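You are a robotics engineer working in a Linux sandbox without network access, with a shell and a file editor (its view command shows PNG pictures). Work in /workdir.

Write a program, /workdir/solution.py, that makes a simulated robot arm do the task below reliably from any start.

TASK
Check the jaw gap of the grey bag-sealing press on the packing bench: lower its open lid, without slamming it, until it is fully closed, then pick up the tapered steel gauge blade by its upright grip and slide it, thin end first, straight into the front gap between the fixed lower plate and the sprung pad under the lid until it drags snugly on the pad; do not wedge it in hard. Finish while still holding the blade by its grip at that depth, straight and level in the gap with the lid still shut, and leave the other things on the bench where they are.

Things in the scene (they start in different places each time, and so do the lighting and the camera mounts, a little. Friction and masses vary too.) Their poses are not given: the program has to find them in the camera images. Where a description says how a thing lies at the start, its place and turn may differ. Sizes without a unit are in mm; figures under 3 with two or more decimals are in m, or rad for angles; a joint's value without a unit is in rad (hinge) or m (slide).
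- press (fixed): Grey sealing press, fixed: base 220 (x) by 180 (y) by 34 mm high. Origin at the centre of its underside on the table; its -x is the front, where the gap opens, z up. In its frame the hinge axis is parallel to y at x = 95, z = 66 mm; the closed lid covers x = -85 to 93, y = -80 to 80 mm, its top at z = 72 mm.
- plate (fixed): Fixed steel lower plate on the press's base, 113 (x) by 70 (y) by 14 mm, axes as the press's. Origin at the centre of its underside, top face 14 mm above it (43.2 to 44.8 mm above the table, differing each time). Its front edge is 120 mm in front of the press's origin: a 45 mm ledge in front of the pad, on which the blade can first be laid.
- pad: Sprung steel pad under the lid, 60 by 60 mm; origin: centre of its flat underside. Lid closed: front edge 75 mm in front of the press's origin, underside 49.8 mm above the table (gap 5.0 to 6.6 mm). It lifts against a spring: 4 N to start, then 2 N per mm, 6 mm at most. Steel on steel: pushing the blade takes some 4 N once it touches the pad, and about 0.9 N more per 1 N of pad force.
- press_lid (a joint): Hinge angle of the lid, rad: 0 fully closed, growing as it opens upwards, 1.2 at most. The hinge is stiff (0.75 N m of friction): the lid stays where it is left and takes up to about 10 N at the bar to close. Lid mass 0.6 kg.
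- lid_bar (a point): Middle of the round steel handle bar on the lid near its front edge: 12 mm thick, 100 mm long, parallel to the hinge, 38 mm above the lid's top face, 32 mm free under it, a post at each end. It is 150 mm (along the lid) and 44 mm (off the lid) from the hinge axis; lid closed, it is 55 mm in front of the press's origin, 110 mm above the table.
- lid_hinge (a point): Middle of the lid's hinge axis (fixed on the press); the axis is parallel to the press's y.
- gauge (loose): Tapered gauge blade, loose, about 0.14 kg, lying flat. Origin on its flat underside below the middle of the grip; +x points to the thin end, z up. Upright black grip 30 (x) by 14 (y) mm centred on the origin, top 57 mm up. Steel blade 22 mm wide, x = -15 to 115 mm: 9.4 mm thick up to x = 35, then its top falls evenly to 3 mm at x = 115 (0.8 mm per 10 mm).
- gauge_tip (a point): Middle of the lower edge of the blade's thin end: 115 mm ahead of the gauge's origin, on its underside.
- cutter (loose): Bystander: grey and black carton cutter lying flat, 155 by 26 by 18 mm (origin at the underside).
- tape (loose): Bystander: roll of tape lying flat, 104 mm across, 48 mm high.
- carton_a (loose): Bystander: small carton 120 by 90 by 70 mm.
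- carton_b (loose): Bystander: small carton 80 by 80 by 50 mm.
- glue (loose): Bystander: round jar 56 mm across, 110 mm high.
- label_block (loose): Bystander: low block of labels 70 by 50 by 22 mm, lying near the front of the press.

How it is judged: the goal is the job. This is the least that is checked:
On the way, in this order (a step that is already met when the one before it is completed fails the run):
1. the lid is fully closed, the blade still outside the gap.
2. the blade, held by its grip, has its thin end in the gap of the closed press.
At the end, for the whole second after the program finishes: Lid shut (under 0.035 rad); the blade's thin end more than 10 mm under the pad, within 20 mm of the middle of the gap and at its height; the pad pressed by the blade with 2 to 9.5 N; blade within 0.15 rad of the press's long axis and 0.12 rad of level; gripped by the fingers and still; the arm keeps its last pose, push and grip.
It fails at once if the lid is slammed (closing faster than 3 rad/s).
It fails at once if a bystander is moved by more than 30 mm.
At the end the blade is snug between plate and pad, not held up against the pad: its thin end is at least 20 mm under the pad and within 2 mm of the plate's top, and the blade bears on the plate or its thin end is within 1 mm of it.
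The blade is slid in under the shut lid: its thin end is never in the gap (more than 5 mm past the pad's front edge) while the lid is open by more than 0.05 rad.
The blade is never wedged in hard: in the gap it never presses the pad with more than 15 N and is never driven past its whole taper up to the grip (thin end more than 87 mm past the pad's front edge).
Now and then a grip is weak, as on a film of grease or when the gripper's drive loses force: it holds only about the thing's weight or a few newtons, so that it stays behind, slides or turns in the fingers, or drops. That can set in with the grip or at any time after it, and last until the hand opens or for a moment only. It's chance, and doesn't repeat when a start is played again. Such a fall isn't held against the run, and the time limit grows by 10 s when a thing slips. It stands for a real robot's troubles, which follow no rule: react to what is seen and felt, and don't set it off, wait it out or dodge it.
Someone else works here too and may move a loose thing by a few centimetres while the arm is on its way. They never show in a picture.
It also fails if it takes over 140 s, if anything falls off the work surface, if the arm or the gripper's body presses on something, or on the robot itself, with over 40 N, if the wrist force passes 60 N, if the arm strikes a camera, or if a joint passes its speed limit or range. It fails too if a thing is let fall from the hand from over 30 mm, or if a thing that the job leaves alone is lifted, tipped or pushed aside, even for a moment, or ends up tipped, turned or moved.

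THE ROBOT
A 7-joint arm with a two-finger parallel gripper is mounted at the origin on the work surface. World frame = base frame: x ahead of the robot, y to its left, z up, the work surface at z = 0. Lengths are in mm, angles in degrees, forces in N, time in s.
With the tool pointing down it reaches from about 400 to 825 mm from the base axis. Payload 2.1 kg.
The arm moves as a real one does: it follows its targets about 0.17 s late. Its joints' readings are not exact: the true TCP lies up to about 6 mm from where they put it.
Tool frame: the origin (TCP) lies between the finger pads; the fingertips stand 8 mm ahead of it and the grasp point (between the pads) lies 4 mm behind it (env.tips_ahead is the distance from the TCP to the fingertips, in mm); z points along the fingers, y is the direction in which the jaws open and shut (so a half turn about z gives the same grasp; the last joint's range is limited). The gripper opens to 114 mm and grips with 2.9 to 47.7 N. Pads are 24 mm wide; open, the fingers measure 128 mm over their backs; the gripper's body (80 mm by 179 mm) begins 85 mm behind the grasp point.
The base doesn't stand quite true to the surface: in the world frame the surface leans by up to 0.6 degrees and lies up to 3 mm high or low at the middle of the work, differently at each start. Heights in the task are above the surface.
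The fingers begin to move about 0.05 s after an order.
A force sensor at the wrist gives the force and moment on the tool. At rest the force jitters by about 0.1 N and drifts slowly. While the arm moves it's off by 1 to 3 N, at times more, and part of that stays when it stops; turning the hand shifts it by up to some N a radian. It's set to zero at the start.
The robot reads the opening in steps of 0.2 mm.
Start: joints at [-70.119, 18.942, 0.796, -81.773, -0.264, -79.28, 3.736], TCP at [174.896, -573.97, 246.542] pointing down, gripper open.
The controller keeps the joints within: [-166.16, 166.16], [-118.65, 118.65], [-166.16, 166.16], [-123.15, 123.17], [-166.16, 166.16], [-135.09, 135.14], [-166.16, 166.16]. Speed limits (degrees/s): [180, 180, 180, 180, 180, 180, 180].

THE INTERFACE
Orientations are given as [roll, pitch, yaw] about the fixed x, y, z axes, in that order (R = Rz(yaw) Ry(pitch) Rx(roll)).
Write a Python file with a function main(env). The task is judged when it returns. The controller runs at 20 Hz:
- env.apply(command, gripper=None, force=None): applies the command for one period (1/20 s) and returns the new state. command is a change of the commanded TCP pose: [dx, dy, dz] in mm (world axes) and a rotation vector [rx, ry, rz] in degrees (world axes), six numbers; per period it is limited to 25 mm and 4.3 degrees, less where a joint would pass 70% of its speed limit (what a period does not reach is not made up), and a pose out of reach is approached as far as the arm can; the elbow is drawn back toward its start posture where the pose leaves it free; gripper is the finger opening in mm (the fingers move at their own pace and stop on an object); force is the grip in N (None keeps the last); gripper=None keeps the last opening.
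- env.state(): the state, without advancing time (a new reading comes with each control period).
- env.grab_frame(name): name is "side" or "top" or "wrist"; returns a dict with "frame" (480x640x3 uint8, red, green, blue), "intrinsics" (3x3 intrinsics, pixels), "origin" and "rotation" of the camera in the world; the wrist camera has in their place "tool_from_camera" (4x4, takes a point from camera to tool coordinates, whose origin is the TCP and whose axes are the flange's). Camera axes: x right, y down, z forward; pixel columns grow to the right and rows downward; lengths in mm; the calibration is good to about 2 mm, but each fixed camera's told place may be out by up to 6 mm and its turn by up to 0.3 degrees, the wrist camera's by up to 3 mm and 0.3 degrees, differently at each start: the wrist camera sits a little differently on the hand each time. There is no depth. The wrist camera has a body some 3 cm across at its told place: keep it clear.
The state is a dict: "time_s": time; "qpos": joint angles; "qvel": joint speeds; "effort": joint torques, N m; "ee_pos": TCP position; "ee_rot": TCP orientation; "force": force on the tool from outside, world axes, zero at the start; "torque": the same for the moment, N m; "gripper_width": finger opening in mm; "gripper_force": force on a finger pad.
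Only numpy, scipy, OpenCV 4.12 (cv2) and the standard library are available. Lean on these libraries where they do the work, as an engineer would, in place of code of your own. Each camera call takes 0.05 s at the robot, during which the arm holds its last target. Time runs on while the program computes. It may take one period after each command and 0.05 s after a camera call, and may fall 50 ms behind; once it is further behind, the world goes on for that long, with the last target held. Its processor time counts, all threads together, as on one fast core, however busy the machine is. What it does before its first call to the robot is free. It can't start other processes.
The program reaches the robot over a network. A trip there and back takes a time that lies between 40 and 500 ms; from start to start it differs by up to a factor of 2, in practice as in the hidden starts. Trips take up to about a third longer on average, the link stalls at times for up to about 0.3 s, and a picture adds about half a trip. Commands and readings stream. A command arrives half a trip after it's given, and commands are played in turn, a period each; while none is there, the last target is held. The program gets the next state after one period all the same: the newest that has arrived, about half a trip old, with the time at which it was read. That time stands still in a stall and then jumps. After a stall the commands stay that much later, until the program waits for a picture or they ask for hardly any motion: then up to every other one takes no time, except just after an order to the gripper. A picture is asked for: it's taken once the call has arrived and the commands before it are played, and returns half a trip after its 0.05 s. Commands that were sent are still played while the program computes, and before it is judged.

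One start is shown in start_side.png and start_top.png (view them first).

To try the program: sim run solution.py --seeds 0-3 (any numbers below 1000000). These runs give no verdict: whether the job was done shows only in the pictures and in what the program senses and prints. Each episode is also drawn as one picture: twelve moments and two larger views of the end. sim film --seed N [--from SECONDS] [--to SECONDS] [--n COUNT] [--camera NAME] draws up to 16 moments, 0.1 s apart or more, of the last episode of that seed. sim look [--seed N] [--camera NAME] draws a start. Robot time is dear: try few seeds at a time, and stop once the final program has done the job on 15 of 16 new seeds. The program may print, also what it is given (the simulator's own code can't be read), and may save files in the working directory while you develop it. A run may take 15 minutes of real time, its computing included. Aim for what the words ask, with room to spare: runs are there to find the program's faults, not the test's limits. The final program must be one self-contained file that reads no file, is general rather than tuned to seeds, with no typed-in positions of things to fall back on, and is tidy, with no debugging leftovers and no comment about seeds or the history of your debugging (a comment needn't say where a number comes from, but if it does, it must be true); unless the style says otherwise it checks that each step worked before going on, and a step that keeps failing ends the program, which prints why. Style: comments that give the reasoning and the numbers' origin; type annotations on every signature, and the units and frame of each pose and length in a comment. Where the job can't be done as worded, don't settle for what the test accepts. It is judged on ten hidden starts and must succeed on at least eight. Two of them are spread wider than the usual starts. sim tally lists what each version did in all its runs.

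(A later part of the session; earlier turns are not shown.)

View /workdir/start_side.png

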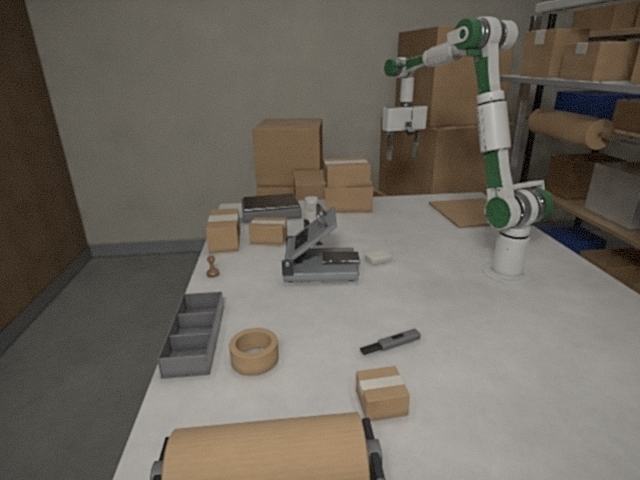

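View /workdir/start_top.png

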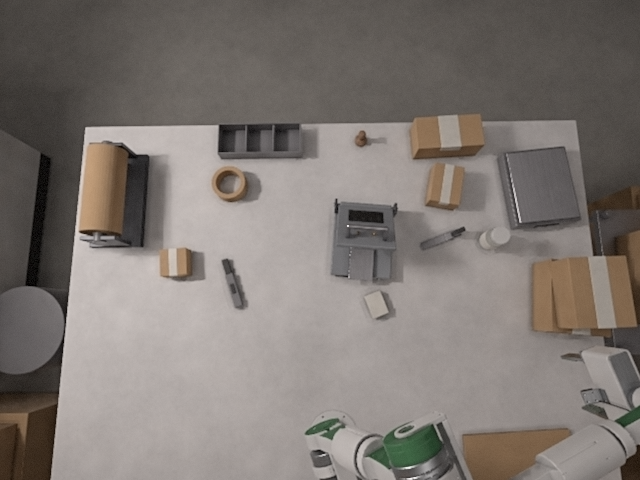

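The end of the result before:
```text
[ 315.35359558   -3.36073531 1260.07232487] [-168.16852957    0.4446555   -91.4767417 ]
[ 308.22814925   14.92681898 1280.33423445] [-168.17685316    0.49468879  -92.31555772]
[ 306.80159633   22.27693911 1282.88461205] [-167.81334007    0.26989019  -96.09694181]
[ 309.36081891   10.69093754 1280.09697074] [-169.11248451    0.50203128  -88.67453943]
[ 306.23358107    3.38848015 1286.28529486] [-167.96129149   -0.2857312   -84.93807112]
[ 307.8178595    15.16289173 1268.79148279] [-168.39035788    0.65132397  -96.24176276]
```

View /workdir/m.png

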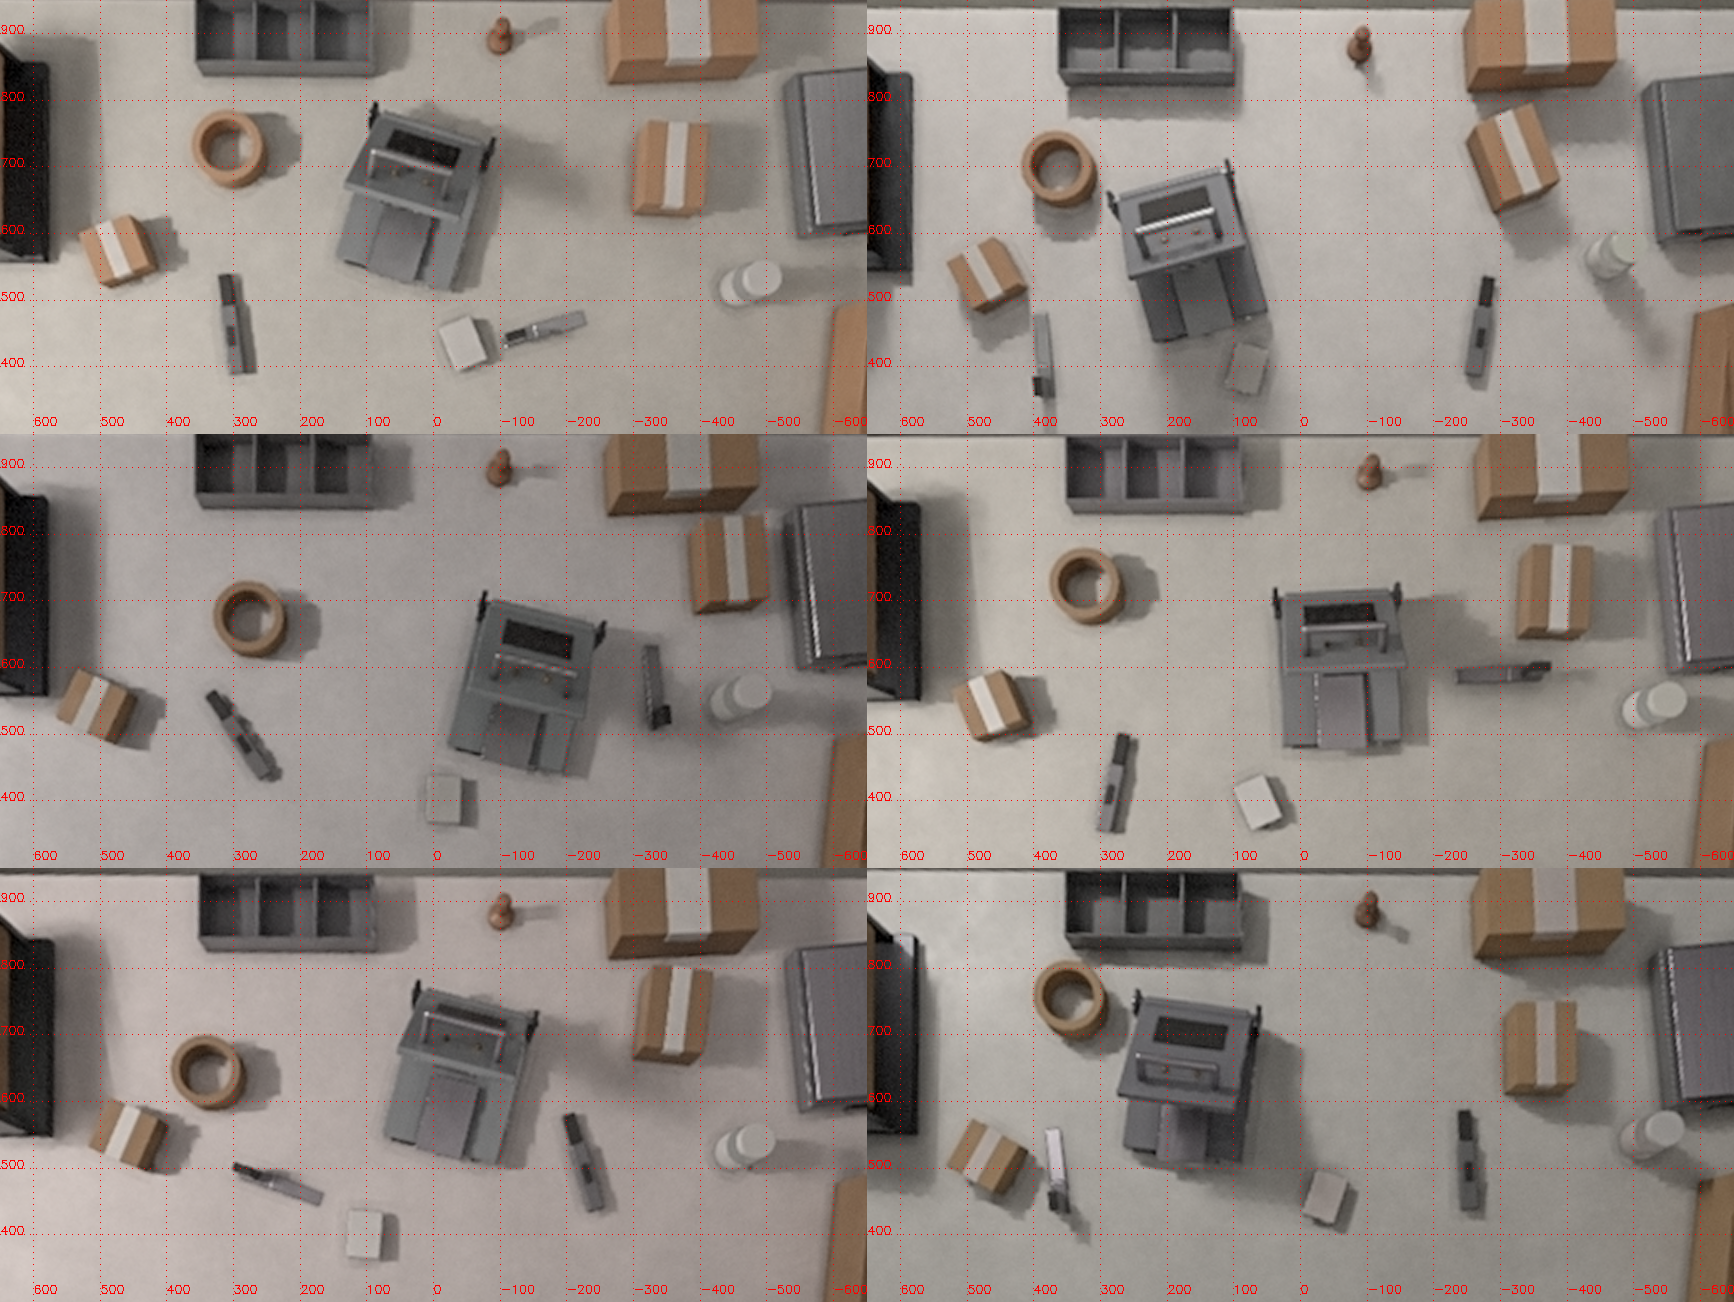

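```bash
cd /workdir; cat > lib0.py <<'E'
import numpy as np, pickle, time, os
from scipy.spatial.transform import Rotation as Rot
class A:
    def __init__(s,env):
        s.env=env; s.st=env.state(); s.p=np.array(s.st['ee_pos']); s.R=Rot.from_euler('xyz',s.st['ee_rot'],degrees=True); s.log=[]; s.pics=[]; s.tag=''
    def step(s,p,R,**k):
        c=np.r_[p-s.p,(R*s.R.inv()).as_rotvec(degrees=True)]
        s.st=s.env.apply(c,**k); s.p=np.array(p,float); s.R=R; s.log.append(dict(s.st,cmd=s.p.copy(),tag=s.tag))
    def wait(s,n,**k):
        for i in range(n): s.step(s.p,s.R,**k)
    def move(s,p,yaw,v=200,w=50,pitch=0):
        p=np.array(p,float);R=Rot.from_euler('xyz',[180,pitch,yaw],degrees=True);p0=s.p.copy();R0=s.R;rv=(R*R0.inv()).as_rotvec()
        n=int(max(np.linalg.norm(p-p0)/v,np.degrees(np.linalg.norm(rv))/w,.2)*20*1.5)
        for i in range(1,n+1):
            u=.5-.5*np.cos(np.pi*i/n); s.step(p0+u*(p-p0),Rot.from_rotvec(rv*u)*R0)
    def pic(s,name,cam='wrist'):
        s.wait(10); f=s.env.grab_frame(cam); s.wait(2); s.pics.append(dict(f,name=name,st=s.st)); print(name,s.st['time_s'],s.p,s.st['ee_pos'].round(2),s.st['ee_rot'].round(2),s.st['qpos'].round(1),s.st['force'].round(2))
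    def save(s,n): pickle.dump((s.log,s.pics),open(f'd/{n}.pkl','wb'))
E
cat lib0.py > p1.py; cat >> p1.py <<'E'
def main(env):
    a=A(env)
    a.move([260,-430,300],-45); a.move([470,-120,300],-11); a.pic('press')
    a.move([420,-110,200],-11); a.pic('press2')
    a.move([420,-110,300],-11); a.move([560,-130,330],-11); a.pic('press3')
    a.move([510,-322,300],0); a.move([510,-322,200],0); a.pic('g1')
    a.move([510,-322,130],0); a.pic('g2')
    a.move([400,-280,130],-20); a.wait(1,gripper=0,force=40); a.move([400,-280,25],-20); a.pic('tab')
    f0=a.st['force'].copy(); a.tag='touch'
    for i in range(200):
        a.step(a.p+[0,0,-.15],a.R)
        if a.st['force'][2]-f0[2]>4: break
    a.wait(20); 
    for i in range(3): a.step(a.p+[0,0,.3],a.R); a.wait(12)
    a.tag='slide'
    a.move([400,-280,80],-20); a.wait(20)
    for v in (2,5,15,40):
        a.tag=f'v{v}'
        for sg in (1,-1):
            for i in range(20): a.step(a.p+[sg*v/20,0,0],a.R)
            a.wait(14)
    a.tag='reach'
    a.move([260,-190,80],-20,v=80); a.pic('reach')
    a.save('e1')
E
sim run p1.py --seeds 2
python3 -c "
import pickle,cv2,numpy as np
l,p=pickle.load(open('d/e1.pkl','rb'))
im=[q['frame'][...,::-1] for q in p]
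cv2.imwrite('m.png',np.vstack([np.hstack(im[0:3]),np.hstack(im[3:6])]))
"
```

View /workdir/m.png

```text
seed 2: ran (51.02 s)
  peaks (forces smoothed over 0.04 s; joint_speed as a share of its limit): {'wrist_N': 17.28, 'joint_speed': 0.43}; upsets: ['gauge was moved 19 mm at 13.6 s']
  printed:
    press 5.2333 [ 470. -120.  300.] [ 466.04 -121.26  300.32] [ 1.7966e+02 -2.0000e-02 -1.1170e+01] [-20.2   2.3  10.8 -94.8  -0.8 -82.9   1.8] [-0.02  2.13  0.05]
    press2 7.4667 [ 420. -110.  200.] [ 415.6  -110.94  200.54] [ 1.7969e+02 -5.0000e-02 -1.1170e+01] [ -13.3    0.     3.5 -110.2   -0.3  -69.7    1.5] [-0.03  2.06  0.2 ]
    press3 10.6833 [ 560. -130.  330.] [ 556.01 -131.53  330.34] [ 1.7967e+02 -3.0000e-02 -1.1200e+01] [-11.7  14.    2.9 -77.5  -1.  -88.5   2.4] [-0.17  2.19 -0.28]
    g1 14.3583 [ 510. -322.  200.] [ 505.98 -323.23  200.26] [ 1.7968e+02 -1.0000e-02 -1.7000e-01] [-28.1  20.5  -1.1 -85.8   0.1 -73.5 -29. ] [-0.28  2.34  0.21]
    g2 16.225 [ 510. -322.  130.] [ 506.14 -323.03  130.34] [ 1.7969e+02 -3.0000e-02 -1.5000e-01] [-28.2  23.4  -1.  -91.2   0.1 -65.3 -28.9] [-0.53  2.39  0.4 ]
    tab 19.1917 [ 400. -280.   25.] [ 396.07 -281.2    25.39] [ 1.7968e+02 -3.0000e-02 -2.0180e+01] [ -25.9   19.7   -5.8 -113.1    2.2  -47.3  -12.7] [0.11 1.88 0.12]
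    reach 49.1917 [ 260. -190.   80.] [ 255.85 -190.87   80.25] [ 1.7972e+02  1.0000e-02 -2.0120e+01] [  39.4   33.   -81.9 -123.1   39.   -58.3  -43.9] [0.05 2.13 0.02]
seed 2 drawn, picture: /workdir/pics/film_8_2.png
1 run
```

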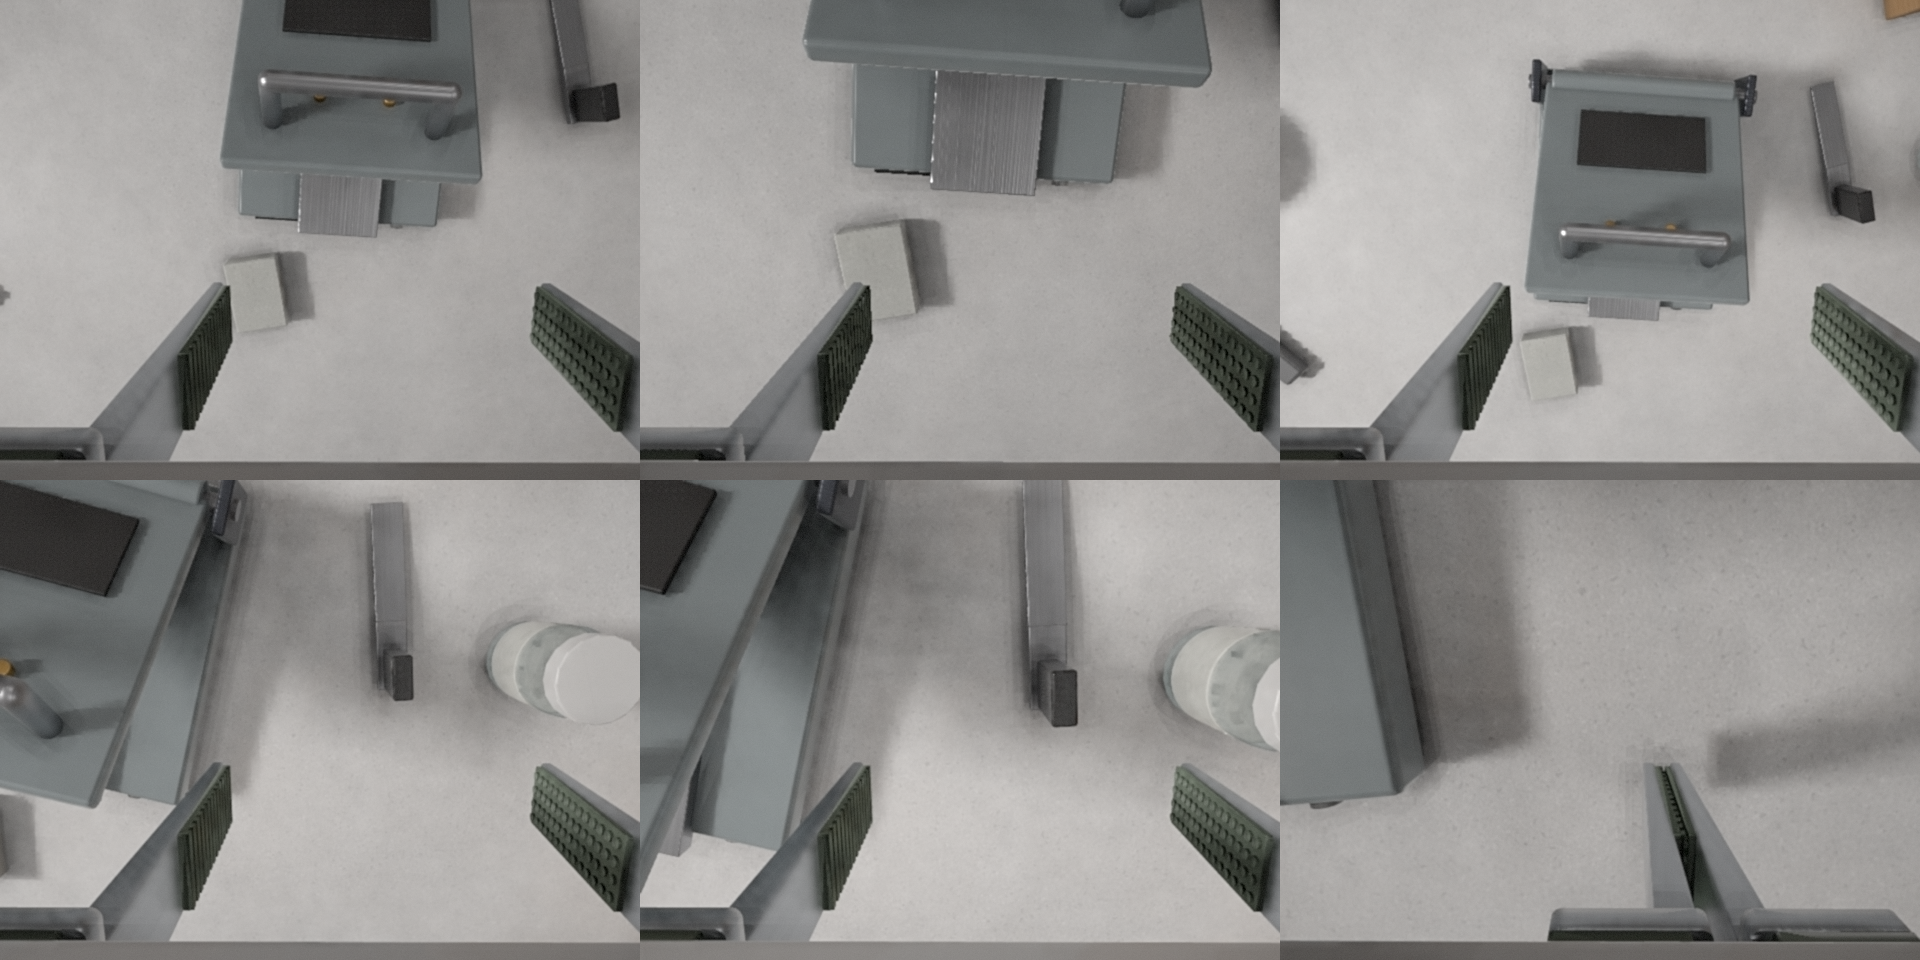

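```bash
cd /workdir; python3 -c "
import pickle,numpy as np
np.set_printoptions(precision=2,suppress=True,linewidth=200)
l,p=pickle.load(open('d/e1.pkl','rb'))
for i,s in enumerate(l[:110:4]): print(s['time_s'],s['cmd'],s['ee_pos']-s['cmd'],s['ee_rot'],s['force'],s['torque']*1000)
t=[s for s in l if s['tag']=='touch']
print()
for s in t[:-70:8]+t[-70:]: print(s['time_s'],s['cmd'][2].round(2),s['ee_pos'],s['force'],s['torque']*1000,s['gripper_width'])
for tag in ('v2','v5','v15','v40','reach'):
  print(tag)
  for s in [s for s in l if s['tag']==tag][::4]: print(s['time_s'],s['cmd'][0].round(2),s['ee_pos'],s['force'],s['torque']*1000, s['qpos'] if tag=='reach' else '')
"
```

```text
0.0 [ 179.16 -572.28  246.45] [-0.32 -0.56 -0.21] [-179.68    0.01  -72.89] [0. 0. 0.] [ 0.64  3.36 -1.83]
0.0 [ 186.59 -559.2   251.37] [ -7.75 -13.64  -5.13] [-179.68    0.01  -72.89] [0. 0. 0.] [ 0.64  3.36 -1.83]
0.125 [ 202.14 -531.83  261.67] [-23.17 -40.99 -15.4 ] [-179.68    0.01  -72.88] [-0.07  0.25  0.03] [ -0.8  -10.53  -0.67]
0.4 [ 221.97 -496.94  274.81] [-43.21 -75.92 -28.16] [-179.72   -0.02  -72.85] [ 0.17 -0.07 -0.2 ] [  1.49 -10.72  -1.25]
0.625 [ 241.16 -463.15  287.52] [ -63.65 -108.21  -37.67] [-179.9    -0.24  -72.3 ] [-0.2   0.2   0.27] [-21.75 -12.19  -2.65]
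0.8083 [ 254.98 -438.83  296.67] [ -71.71 -116.7   -41.51] [179.93  -0.13 -69.65] [ 0.14 -0.21  2.29] [-21.24  18.85  -5.37]
1.0333 [ 260. -430.  300.] [-52.98 -90.46 -32.76] [179.93  -0.09 -62.58] [0.43 0.3  0.51] [ -4.23 -10.2   -0.54]
1.2083 [ 262.63 -426.11  300.  ] [-38.74 -64.06 -21.38] [179.84  -0.09 -56.61] [-1.73 -0.73  0.16] [  7.08 -13.79  -7.21]
1.4083 [ 270.4  -414.65  300.  ] [-29.77 -43.48  -9.7 ] [179.78   0.08 -50.45] [ 1.02 -1.1  -1.71] [ 22.37 -25.32 -11.97]
1.6167 [ 282.91 -396.18  300.  ] [-30.94 -40.95  -1.91] [179.7    0.11 -46.35] [ 1.21  1.08 -0.66] [ 18.99 -25.13  -2.79]
1.8167 [ 299.53 -371.64  300.  ] [-42.83 -58.91  -0.07] [179.67   0.05 -45.06] [ 0.71  1.33 -0.44] [  3.17 -22.75  -0.9 ]
1.9417 [ 319.44 -342.25  300.  ] [-61.04 -85.08   0.  ] [179.67   0.06 -44.71] [-0.66  0.91 -0.13] [-12.21 -11.1   -9.36]
2.225 [ 341.64 -309.49  300.  ] [ -74.29 -103.12    0.28] [179.63  -0.14 -43.28] [ 0.1   1.83 -0.59] [-5.56 -1.93 -9.  ]
2.4333 [ 365. -275.  300.] [ -81.16 -114.81    0.38] [179.67  -0.07 -40.69] [-0.7   1.09  0.42] [-4.21 -8.69 -6.02]
2.5667 [ 388.36 -240.51  300.  ] [ -91.71 -131.54    0.42] [179.68  -0.06 -38.65] [0.2  0.72 1.1 ] [ -1.38 -17.4   -8.62]
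2.8083 [ 410.56 -207.75  300.  ] [ -89.42 -128.3     0.42] [179.69  -0.04 -34.69] [-1.28  0.91 -1.87] [-10.2   -7.36 -13.02]
3.0167 [ 430.47 -178.36  300.  ] [ -86.1  -123.32    0.41] [179.69  -0.04 -30.93] [ 0.48  0.83 -0.29] [ -4.53 -12.74 -14.2 ]
3.1583 [ 447.09 -153.82  300.  ] [ -86.14 -123.34    0.42] [179.68  -0.04 -28.23] [0.61 0.5  0.95] [ -6.15 -12.16 -19.4 ]
3.4083 [ 459.6  -135.35  300.  ] [-68.18 -96.84   0.44] [179.7   -0.06 -23.21] [-0.28  2.42  0.88] [ 26.09 -26.43  -5.73]
3.625 [ 467.37 -123.89  300.  ] [-54.31 -72.77  -0.26] [179.7   -0.07 -19.45] [-0.43  0.16 -0.22] [ 10.24 -16.45 -11.97]
3.825 [ 470. -120.  300.] [-38.31 -50.14   0.03] [179.68  -0.09 -16.53] [-0.01  2.19  0.64] [ -1.7  -16.92 -15.83]
4.025 [ 470. -120.  300.] [-22.95 -28.94   0.16] [179.69  -0.06 -14.2 ] [ 0.94  1.75 -0.77] [  7.78 -27.14  -8.46]
4.225 [ 470. -120.  300.] [-11.68 -12.42   0.19] [179.69  -0.03 -12.38] [-0.02  2.39 -0.06] [  8.05 -29.   -17.1 ]
5.2333 [ 470. -120.  300.] [-3.96 -1.26  0.32] [179.66  -0.02 -11.17] [-0.02  2.13  0.05] [ -6.39 -21.39 -11.23]
5.4667 [ 462.68 -118.54  285.36] [ 3.35 -2.73 14.96] [179.66  -0.02 -11.16] [0.   2.11 0.18] [ -1.06 -19.53 -10.27]
5.6667 [ 445. -115.  250.] [21.05 -6.18 50.31] [179.68  -0.02 -11.16] [-0.04  1.84 -0.04] [  0.57 -17.41 -13.77]
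5.8583 [ 427.32 -111.46  214.64] [38.69 -9.69 85.62] [179.68  -0.02 -11.16] [-0.17  1.6   0.26] [ -4.54 -25.9   -6.43]
6.0667 [ 420. -110.  200.] [ 43.67 -10.61  92.09] [179.71  -0.12 -11.16] [-1.    2.15  1.35] [ -6.67 -28.63 -14.07]

19.2333 24.85 [ 396.07 -281.2    25.38] [0.21 1.79 0.07] [ -3.8  -16.63 -12.72] 0.408
19.6917 23.65 [ 396.03 -281.18   25.31] [ 0.06  1.82 -0.03] [-14.32 -11.13 -12.01] 0.408
20.075 22.45 [ 396.05 -281.12   24.69] [0.29 1.82 0.02] [ -4.78 -21.76 -18.83] 0.408
20.475 21.25 [ 396.07 -281.08   23.56] [0.21 1.86 0.1 ] [  5.11 -14.51  -7.74] 0.408
20.8833 20.05 [ 396.08 -281.09   22.35] [-0.04  1.74  0.08] [ -5.01 -22.55 -10.64] 0.408
21.2667 18.85 [ 396.08 -281.09   21.25] [-0.07  1.84  0.01] [ -2.08 -21.28 -12.53] 0.408
21.6667 17.65 [ 396.06 -281.12   20.06] [-0.28  1.88  0.54] [  1.48 -21.73  -8.66] 0.408
22.0917 16.45 [ 396.07 -281.13   18.79] [0.41 1.29 0.14] [  0.83 -16.41 -10.33] 0.408
22.3833 15.25 [ 396.05 -281.14   17.93] [0.6  1.66 0.49] [ -4.73 -15.88 -10.49] 0.408
22.875 14.05 [ 396.05 -281.15   16.46] [-0.12  1.97  0.  ] [ -4.08 -15.44 -11.7 ] 0.408
23.275 12.85 [ 396.04 -281.15   15.25] [-0.08  1.7   0.07] [-10.32 -15.88 -11.59] 0.408
23.6 11.65 [ 396.03 -281.16   14.28] [-0.1   1.74  0.38] [  1.89 -19.84  -9.22] 0.408
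24.0 10.45 [ 396.04 -281.18   13.09] [-0.03  1.65  0.21] [ -3.1  -19.34  -5.74] 0.408
24.45 9.25 [ 396.05 -281.13   11.73] [0.13 1.64 0.31] [ -6.16 -20.51 -17.39] 0.408
24.875 8.05 [ 396.06 -281.13   10.45] [0.27 1.76 0.39] [ -8.07 -15.23  -8.82] 0.408
25.2833 6.85 [ 396.06 -281.13    9.23] [0.04 1.66 0.18] [-10.18 -23.19 -11.44] 0.408
25.6833 5.65 [ 396.06 -281.13    8.06] [0.04 1.83 0.15] [ -3.93 -19.6   -9.85] 0.408
26.0833 4.45 [ 396.06 -281.14    6.89] [0.03 1.5  0.44] [  7.09 -19.03  -7.62] 0.408
26.1333 4.3 [ 396.06 -281.13    6.73] [0.01 2.   0.14] [ -6.27 -18.26 -10.07] 0.408
26.1917 4.15 [ 396.05 -281.14    6.56] [0.2  1.62 0.11] [ -6.46 -16.8  -12.1 ] 0.408
26.2417 4.0 [ 396.04 -281.12    6.4 ] [0.22 1.71 0.07] [ -5.06 -17.97 -14.99] 0.408
26.2917 3.85 [ 396.06 -281.13    6.26] [0.   1.73 0.08] [ -0.23 -15.1  -14.71] 0.408
26.3 3.7 [ 396.06 -281.13    6.24] [-0.01  1.7   0.25] [ -0.12 -15.19 -15.19] 0.408
26.3417 3.55 [ 396.06 -281.11    6.1 ] [ 0.1   1.57 -0.16] [ -3.43 -19.89 -10.36] 0.408
26.3667 3.4 [ 396.06 -281.11    6.02] [ 0.05  1.69 -0.3 ] [  4.53 -13.   -16.27] 0.408
26.3667 3.25 [ 396.06 -281.11    6.02] [ 0.05  1.69 -0.3 ] [  4.53 -13.   -16.27] 0.408
26.525 3.1 [ 396.06 -281.14    5.88] [-0.23  2.17  2.99] [118.99  72.54 -13.54] 0.408
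26.575 2.95 [ 396.06 -281.13    5.85] [-0.27  2.43  3.83] [178.07 130.59 -13.44] 0.408
26.6333 2.8 [ 396.07 -281.13    5.83] [-0.75  2.66  5.44] [239.01 193.8  -11.16] 0.408
26.6833 2.8 [ 396.07 -281.14    5.81] [-1.12  2.88  6.71] [305.31 244.55 -13.85] 0.408
26.7333 2.8 [ 396.08 -281.12    5.8 ] [-1.16  2.99  7.46] [346.83 275.09  -7.5 ] 0.408
26.7833 2.8 [ 396.07 -281.12    5.79] [-1.28  3.02  8.12] [379.94 306.67 -15.84] 0.408
26.8333 2.8 [ 396.08 -281.13    5.77] [-1.22  3.26  8.72] [417.05 344.72  -8.78] 0.408
26.8667 2.8 [ 396.07 -281.12    5.77] [-1.45  3.34  9.03] [436.52 356.25 -14.28] 0.408
26.8917 2.8 [ 396.07 -281.13    5.77] [-1.55  3.51  9.68] [441.74 376.77  -6.53] 0.408
26.9417 2.8 [ 396.07 -281.12    5.75] [-1.95  3.55 10.06] [482.32 394.52 -12.91] 0.408
26.9917 2.8 [ 396.07 -281.14    5.74] [-2.15  3.96 11.01] [518.44 429.33 -17.67] 0.408
27.0833 2.8 [ 396.06 -281.13    5.73] [-2.12  4.18 12.4 ] [587.71 481.88 -14.99] 0.408
27.1333 2.8 [ 396.06 -281.14    5.71] [-2.24  4.19 13.24] [621.31 512.54  -9.91] 0.408
27.1833 2.8 [ 396.05 -281.13    5.7 ] [-2.38  4.54 14.12] [653.49 543.97  -8.57] 0.408
27.2333 2.8 [ 396.06 -281.13    5.7 ] [-2.71  4.43 15.01] [697.61 578.21 -18.74] 0.408
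27.2833 2.8 [ 396.07 -281.13    5.7 ] [-2.64  4.91 15.35] [727.43 602.9  -10.87] 0.408
27.3417 2.8 [ 396.07 -281.14    5.69] [-2.74  4.75 15.72] [753.   620.3  -15.56] 0.408
27.3917 2.8 [ 396.07 -281.14    5.7 ] [-3.02  4.96 15.72] [760.8  637.76 -17.29] 0.408
27.4417 2.8 [ 396.05 -281.14    5.68] [-2.96  4.8  15.86] [771.01 635.82 -15.45] 0.408
27.45 2.8 [ 396.08 -281.13    5.7 ] [-2.87  5.   15.96] [766.84 649.91 -15.09] 0.408
27.5 2.8 [ 396.07 -281.14    5.69] [-2.84  4.96 15.91] [774.35 651.99 -15.68] 0.408
27.55 2.8 [ 396.06 -281.14    5.68] [-3.06  4.92 16.2 ] [778.71 649.76 -17.64] 0.408
27.6417 2.8 [ 396.06 -281.13    5.69] [-2.91  4.9  16.25] [751.63 676.84 -14.03] 0.408
27.6917 3.1 [ 396.07 -281.13    5.69] [-3.11  4.86 16.24] [755.71 676.09 -16.24] 0.408
27.7333 3.1 [ 396.08 -281.12    5.68] [-3.14  4.92 16.18] [755.24 677.8  -11.92] 0.408
27.7833 3.1 [ 396.07 -281.14    5.69] [-3.05  4.85 16.39] [759.84 674.83 -18.22] 0.408
27.8333 3.1 [ 396.07 -281.13    5.69] [-3.04  4.88 16.39] [758.14 672.33 -12.16] 0.408
27.8833 3.1 [ 396.06 -281.14    5.68] [-3.11  4.76 16.3 ] [758.83 680.49 -16.32] 0.408
27.9333 3.1 [ 396.06 -281.13    5.68] [-3.09  5.04 16.11] [759.09 679.35 -19.05] 0.408
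27.9833 3.1 [ 396.06 -281.12    5.67] [-2.94  4.97 16.18] [766.92 683.24 -17.2 ] 0.408
28.0167 3.1 [ 396.08 -281.14    5.69] [-3.08  5.01 16.29] [761.83 684.14 -18.78] 0.408
28.0667 3.1 [ 396.07 -281.13    5.69] [-3.13  4.82 16.54] [765.11 678.43 -11.85] 0.408
28.1167 3.1 [ 396.07 -281.13    5.68] [-3.1   4.81 16.27] [763.46 688.92 -21.6 ] 0.408
28.1833 3.1 [ 396.08 -281.13    5.68] [-3.09  4.82 16.57] [762.88 683.35 -12.62] 0.408
28.2333 3.1 [ 396.07 -281.13    5.68] [-3.02  4.93 16.42] [772.85 684.51  -7.24] 0.408
28.2833 3.1 [ 396.07 -281.13    5.68] [-3.31  4.84 16.35] [765.1  685.05 -11.45] 0.408
28.3083 3.4 [ 396.06 -281.13    5.68] [-3.25  4.87 16.51] [762.92 687.41 -16.48] 0.408
28.3583 3.4 [ 396.07 -281.13    5.69] [-3.2   4.97 16.3 ] [768.4  687.97  -8.66] 0.408
28.4083 3.4 [ 396.07 -281.13    5.69] [-3.03  4.99 16.54] [766.69 692.13 -18.79] 0.408
28.4333 3.4 [ 396.08 -281.13    5.69] [-3.09  4.92 16.39] [762.89 689.7  -14.05] 0.408
28.475 3.4 [ 396.07 -281.13    5.69] [-2.91  4.84 16.51] [764.72 689.19 -17.94] 0.408
28.525 3.4 [ 396.07 -281.13    5.68] [-3.12  4.81 16.61] [767.81 689.9  -13.85] 0.408
28.575 3.4 [ 396.08 -281.14    5.69] [-3.19  4.81 16.73] [772.48 693.37 -16.44] 0.408
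28.6917 3.4 [ 396.06 -281.14    5.68] [-3.06  4.96 16.51] [765.63 686.91 -24.29] 0.408
28.7167 3.4 [ 396.08 -281.12    5.68] [-2.97  4.74 16.42] [773.09 694.48 -19.18] 0.408
28.75 3.4 [ 396.07 -281.14    5.68] [-3.07  5.08 16.54] [766.5  695.04 -15.7 ] 0.408
28.8 3.4 [ 396.07 -281.14    5.69] [-3.06  4.77 16.59] [767.61 693.53 -12.05] 0.408
28.85 3.4 [ 396.06 -281.14    5.68] [-3.    4.96 16.73] [766.66 698.51 -17.92] 0.408
28.9167 3.4 [ 396.07 -281.13    5.68] [-3.21  4.75 16.69] [766.25 692.87 -15.75] 0.408
28.9667 3.7 [ 396.07 -281.14    5.68] [-3.16  4.75 16.62] [767.69 695.16 -16.25] 0.408
29.025 3.7 [ 396.07 -281.14    5.69] [-3.16  4.95 16.57] [762.59 698.   -21.39] 0.408
29.075 3.7 [ 396.07 -281.12    5.69] [-3.14  4.85 16.8 ] [769.97 703.5  -14.36] 0.408
29.125 3.7 [ 396.07 -281.13    5.68] [-3.07  4.85 16.69] [764.72 702.53 -14.35] 0.408
29.1667 3.7 [ 396.07 -281.13    5.68] [-3.21  5.04 16.78] [763.35 702.79 -19.75] 0.408
29.2167 3.7 [ 396.07 -281.13    5.68] [-2.9   4.85 16.71] [773.26 701.89 -17.98] 0.408
29.2667 3.7 [ 396.07 -281.13    5.68] [-3.17  4.76 16.8 ] [770.88 706.95 -13.95] 0.408
29.3 3.7 [ 396.08 -281.13    5.68] [-3.13  4.7  16.77] [764.37 699.47 -14.85] 0.408
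29.35 3.7 [ 396.06 -281.14    5.68] [-3.2   5.01 16.88] [771.29 699.78 -14.06] 0.408
29.4 3.7 [ 396.07 -281.13    5.68] [-3.08  5.11 16.82] [772.25 704.39 -12.54] 0.408
29.4833 3.7 [ 396.07 -281.13    5.68] [-3.29  4.82 16.88] [774.71 708.36 -16.64] 0.408
29.5333 3.7 [ 396.07 -281.13    5.68] [-3.19  4.89 16.72] [770.8  701.01 -19.66] 0.408
29.5667 3.7 [ 396.07 -281.14    5.69] [-3.24  5.05 16.7 ] [767.24 709.39 -17.71] 0.408
v2
31.1083 400.1 [ 395.84 -280.94   79.5 ] [ 0.14  1.43 -0.07] [ -6.25 -21.86 -15.92] 
31.3583 400.5 [ 395.99 -281.09   80.16] [ 0.1   1.54 -0.07] [ -0.66 -21.21 -15.62] 
31.5833 400.9 [ 395.94 -281.16   80.34] [-0.05  1.65 -0.05] [ -0.56 -16.24 -10.33] 
31.775 401.3 [ 396.12 -280.97   80.34] [ 0.26  1.67 -0.35] [ -1.32 -15.95  -4.31] 
31.9167 401.7 [ 396.46 -280.97   80.46] [ 0.19  1.85 -0.23] [ -7.18 -24.5  -19.04] 
32.0833 402.0 [ 396.81 -281.11   80.65] [ 0.01  1.78 -0.41] [  4.41 -18.82 -16.55] 
32.325 402.0 [ 397.34 -281.22   80.91] [0.21 2.11 0.12] [ -3.57 -17.21  -8.9 ] 
32.5833 402.0 [ 397.83 -281.27   81.15] [-0.25  1.61 -0.11] [  1.48 -19.54 -14.81] 
32.7833 402.0 [ 398.13 -281.2    80.84] [ 0.24  1.73 -0.08] [ -3.01 -11.86 -10.82] 
32.925 401.7 [ 398.09 -281.15   80.54] [0.07 1.63 0.07] [ -3.68 -20.17 -11.02] 
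33.125 401.3 [ 398.08 -281.14   80.37] [-0.24  1.61 -0.09] [  1.13 -16.76 -16.37] 
33.3417 400.9 [ 398.12 -281.14   80.33] [-0.18  1.78 -0.09] [-10.65 -21.1  -18.27] 
33.5917 400.5 [ 398.08 -281.26   80.33] [-0.18  1.9  -0.31] [ -3.94 -16.54 -15.93] 
33.725 400.1 [ 398.01 -281.36   80.33] [-0.15  1.67 -0.01] [ -5.3   -8.14 -12.78] 
33.9667 400.0 [ 397.88 -281.61   80.33] [0.07 1.69 0.01] [  0.69 -13.49 -14.34] 
34.1667 400.0 [ 397.16 -281.41   79.93] [-0.09  1.65  0.15] [ -2.75 -18.2  -15.18] 
34.3833 400.0 [ 396.37 -281.21   80.14] [-0.02  1.67  0.12] [ -0.68 -21.7  -11.31] 
v5
34.575 400.25 [ 396.13 -281.16   80.3 ] [0.01 2.06 0.01] [  5.59 -23.71 -10.07] 
34.75 401.25 [ 396.09 -281.13   80.32] [0.29 1.83 0.  ] [  0.63 -23.31 -10.82] 
34.975 402.25 [ 396.07 -281.12   80.32] [0.09 1.86 0.07] [ -4.44 -17.14 -11.96] 
35.1333 403.25 [ 396.06 -281.13   80.3 ] [ 0.02  1.76 -0.15] [ -2.5  -26.42 -12.62] 
35.3917 404.25 [ 396.41 -280.78   80.28] [-0.12  2.06 -0.01] [  5.74 -27.13 -14.84] 
35.575 405.0 [ 396.63 -280.44   80.34] [-0.21  1.69 -0.09] [  5.69 -14.07 -12.95] 
35.7917 405.0 [ 398.33 -280.93   80.58] [0.36 1.88 0.16] [ -4.82 -16.54  -9.95] 
35.9333 405.0 [ 399.34 -281.19   80.42] [ 0.14  1.87 -0.02] [ -1.1  -22.55 -11.67] 
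36.1167 405.0 [ 400.32 -281.35   80.3 ] [-0.06  2.23  0.  ] [ -6.95 -22.52  -8.25] 
36.375 404.25 [ 400.85 -281.29   80.28] [-0.12  2.03 -0.01] [ -4.31 -25.77 -12.58] 
36.5667 403.25 [ 400.95 -281.21   80.28] [0.03 1.73 0.24] [ -3.31 -21.82  -7.7 ] 
36.7917 402.25 [ 401.05 -281.12   80.28] [ 0.13  2.03 -0.11] [  2.69 -20.94 -15.25] 
36.9667 401.25 [ 401.06 -281.12   80.28] [-0.09  2.01  0.1 ] [ -3.8  -22.91 -11.33] 
37.1917 400.25 [ 401.05 -281.15   80.27] [-0.07  1.7   0.1 ] [  2.83 -18.   -11.24] 
37.3667 400.0 [ 400.27 -281.03   80.02] [-0.09  2.35  0.29] [ -8.4  -19.16 -15.95] 
37.5667 400.0 [ 398.7  -280.77   80.18] [-0.02  1.5  -0.  ] [ -4.02 -20.27 -13.09] 
37.5917 400.0 [ 398.54 -280.75   80.21] [0.2  1.59 0.17] [ -8.11 -18.35  -9.96] 
v15
37.9333 400.75 [ 396.47 -280.99   80.33] [0.02 1.87 0.25] [ -5.05 -19.38 -16.46] 
38.1667 403.75 [ 396.12 -281.08   80.31] [-0.03  1.77 -0.15] [ -2.24 -18.13 -18.08] 
38.35 406.75 [ 396.01 -281.17   80.31] [0.14 1.79 0.03] [ -1.34 -20.33 -11.77] 
38.5167 409.75 [ 395.98 -281.22   80.31] [ 0.12  1.79 -0.03] [ -5.72 -13.48 -13.71] 
38.775 412.75 [ 395.98 -281.18   80.55] [-0.04  1.99 -0.1 ] [ 1.72 -9.64 -6.94] 
38.9917 415.0 [ 400.14 -281.36   80.56] [-0.04  1.63 -0.39] [ -2.96 -16.27 -13.73] 
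39.1917 415.0 [ 404.48 -281.27   80.34] [-0.05  2.08 -0.04] [ -7.   -24.22 -19.71] 
39.3667 415.0 [ 407.77 -281.26   80.27] [0.26 1.49 0.24] [ -6.27 -23.75 -18.3 ] 
39.5417 415.0 [ 410.04 -281.16   80.26] [-0.17  2.12 -0.15] [ -1.23 -24.94 -17.34] 
39.7583 412.75 [ 411.24 -281.25   80.3 ] [-0.27  1.87 -0.04] [  0.82 -13.63 -13.61] 
39.975 409.75 [ 411.17 -281.11   80.32] [-0.04  1.86 -0.13] [  3.7  -23.31 -14.51] 
40.1917 406.75 [ 411.16 -281.03   80.3 ] [ 0.06  1.79 -0.05] [ -1.43 -18.28 -13.72] 
40.3333 403.75 [ 411.17 -281.04   80.31] [-0.04  1.69 -0.14] [ -5.63 -14.99  -7.11] 
40.5667 400.75 [ 409.02 -280.5    79.88] [-0.09  1.75 -0.12] [  6.29 -22.65 -10.5 ] 
40.7667 400.0 [ 404.46 -280.89   80.18] [0.08 2.12 0.18] [ -5.68 -12.4  -12.51] 
40.9667 400.0 [ 400.88 -281.17   80.34] [ 0.38  1.92 -0.37] [  5.42 -21.2  -10.19] 
41.1833 400.0 [ 397.47 -281.2    80.35] [-0.13  2.01 -0.1 ] [  0.56 -16.28  -6.21] 
v40
41.375 402.0 [ 396.23 -281.18   80.34] [-0.14  1.82 -0.19] [  0.37 -25.43 -14.69] 
41.5917 410.0 [ 396.08 -281.14   80.31] [ 0.16  1.71 -0.18] [  4.89 -16.49  -9.91] 
41.775 418.0 [ 396.03 -281.17   80.3 ] [ 0.07  1.92 -0.11] [ -7.32 -17.96  -9.21] 
41.9583 426.0 [ 396.01 -281.19   80.31] [-0.02  1.64 -0.06] [ -1.11 -19.95  -8.31] 
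42.1917 434.0 [ 398.17 -281.3    80.58] [ 0.41  2.3  -0.36] [ -9.66 -17.16  -9.66] 
42.3833 440.0 [ 408.53 -281.47   80.54] [0.75 0.81 0.29] [-13.75 -18.74 -10.14] 
42.5167 440.0 [ 414.67 -281.33   80.39] [0.44 1.58 0.27] [ -6.77 -17.37  -9.04] 
42.7583 440.0 [ 424.47 -281.1    80.28] [-0.59  2.23  0.14] [ -5.2  -22.22 -17.96] 
42.975 440.0 [ 433.16 -281.12   80.26] [0.47 1.6  0.16] [  2.32 -21.18  -9.32] 
43.1917 434.0 [ 436.27 -281.37   80.27] [0.18 1.65 0.2 ] [ -6.53 -16.22 -16.54] 
43.2833 426.0 [ 436.25 -281.34   80.29] [-0.14  1.68  0.16] [  1.87 -24.42 -14.5 ] 
43.5333 418.0 [ 436.12 -281.23   80.33] [ 0.17  1.76 -0.03] [ -8.11 -17.44 -12.91] 
43.75 410.0 [ 434.98 -280.59   80.  ] [0.35 1.79 0.04] [ -5.89 -17.51 -14.09] 
43.975 402.0 [ 425.35 -280.33   79.97] [ 0.5   1.16 -0.3 ] [ -2.74 -20.73 -14.29] 
44.1833 400.0 [ 416.19 -280.8    80.35] [ 0.11  1.22 -0.19] [-10.99 -13.7  -10.23] 
44.3667 400.0 [ 412.65 -280.76   80.31] [ 0.26  2.21 -0.13] [ -2.81 -16.42 -17.11] 
44.5833 400.0 [ 405.62 -281.38   80.34] [-0.41  2.25 -0.36] [ -5.45 -17.36 -10.91] 
reach
44.7667 399.91 [ 398.22 -281.19   80.4 ] [0.49 1.66 0.25] [ -6.41  -9.95 -17.12] [ -26.76   15.08   -4.52 -110.34    1.05  -54.58  -11.55]
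44.9667 397.77 [ 395.52 -280.66   80.34] [-0.09  1.59 -0.12] [ -5.74 -21.2  -14.41] [ -26.82   14.9    -4.58 -110.58    1.07  -54.64  -11.69]
45.1833 392.85 [ 395.84 -280.91   80.29] [ 0.04  1.61 -0.05] [-10.54 -21.65 -11.37] [ -26.82   14.89   -4.57 -110.61    1.07  -54.53  -11.71]
45.375 385.35 [ 395.84 -280.94   80.29] [ 0.21  1.82 -0.2 ] [ -6.57 -23.27  -3.81] [ -26.83   14.87   -4.57 -110.63    1.07  -54.49  -11.71]
45.4917 375.6 [ 395.35 -280.65   80.27] [ 0.01  1.89 -0.37] [  2.87 -21.09  -9.37] [ -26.83   14.8    -4.58 -110.73    1.07  -54.45  -11.71]
45.7583 363.97 [ 391.48 -279.18   80.32] [-0.3   1.97 -0.5 ] [ -6.35 -23.09 -11.12] [ -26.78   14.25   -4.7  -111.44    1.07  -54.06  -11.7 ]
45.9833 350.96 [ 384.7  -274.28   80.32] [0.41 1.38 0.18] [ -8.97 -34.4   -8.59] [ -26.53   13.46   -4.85 -112.48    1.03  -53.93  -11.63]
46.175 337.08 [ 376.58 -268.7    80.36] [0.83 2.03 0.45] [ -5.01 -22.84  -8.42] [ -26.22   12.46   -5.04 -113.75    0.98  -53.71  -11.54]
46.35 322.92 [ 367.31 -262.62   80.42] [ 0.21  1.12 -0.72] [  1.87 -11.56  -8.36] [ -25.9    11.33   -5.27 -115.17    0.91  -53.49  -11.45]
46.5583 309.04 [ 356.12 -255.4    80.41] [-0.36  1.   -1.85] [ -3.66 -24.67 -15.12] [ -25.44    9.9    -5.62 -116.94    0.82  -53.1   -11.31]
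46.775 296.03 [ 341.74 -246.21   80.44] [-0.63  1.71 -0.13] [ -4.47 -23.34 -13.68] [ -24.65    8.11   -6.27 -119.08    0.72  -52.77  -11.13]
46.95 284.4 [ 329.49 -238.37   80.46] [0.75 1.2  0.04] [ -1.77 -23.12  -7.08] [ -23.37    6.64   -7.43 -120.79    0.68  -52.53  -11.  ]
47.1833 274.65 [ 312.95 -228.03   80.47] [ 0.65  2.05 -1.2 ] [  0.99 -11.69 -12.43] [ -17.32    5.36  -13.39 -122.42    1.09  -52.28  -11.13]
47.3417 267.15 [ 302.37 -220.74   80.81] [-0.07  1.08 -0.86] [  3.12 -18.12 -12.95] [  -8.39    5.28  -22.2  -122.85    2.14  -52.13  -11.63]
47.55 262.23 [ 289.3  -211.76   80.79] [-0.31  1.85  0.47] [  0.78 -21.44 -10.81] [   6.62    6.21  -36.88 -123.02    4.53  -51.92  -12.7 ]
47.7667 260.09 [ 276.73 -203.42   79.45] [-0.75  1.57 -0.21] [ 6.22 -6.48 -4.03] [  23.33    9.32  -53.65 -123.09    9.54  -51.8   -15.79]
47.9667 260.0 [ 267.09 -197.57   78.53] [-0.1   1.68 -0.21] [ -3.28 -20.91  -5.  ] [  34.62   15.62  -67.12 -123.12   18.27  -52.4   -23.21]
48.1917 260.0 [ 259.84 -193.21   79.34] [ 0.06  1.79 -0.32] [ -0.92 -10.63  -5.98] [  39.13   24.56  -76.36 -123.12   29.5   -54.78  -34.27]
49.1917 260.0 [ 255.85 -190.87   80.25] [0.05 2.13 0.02] [ -0.29 -21.74  -8.29] [  39.37   33.04  -81.9  -123.13   39.02  -58.31  -43.87]
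```

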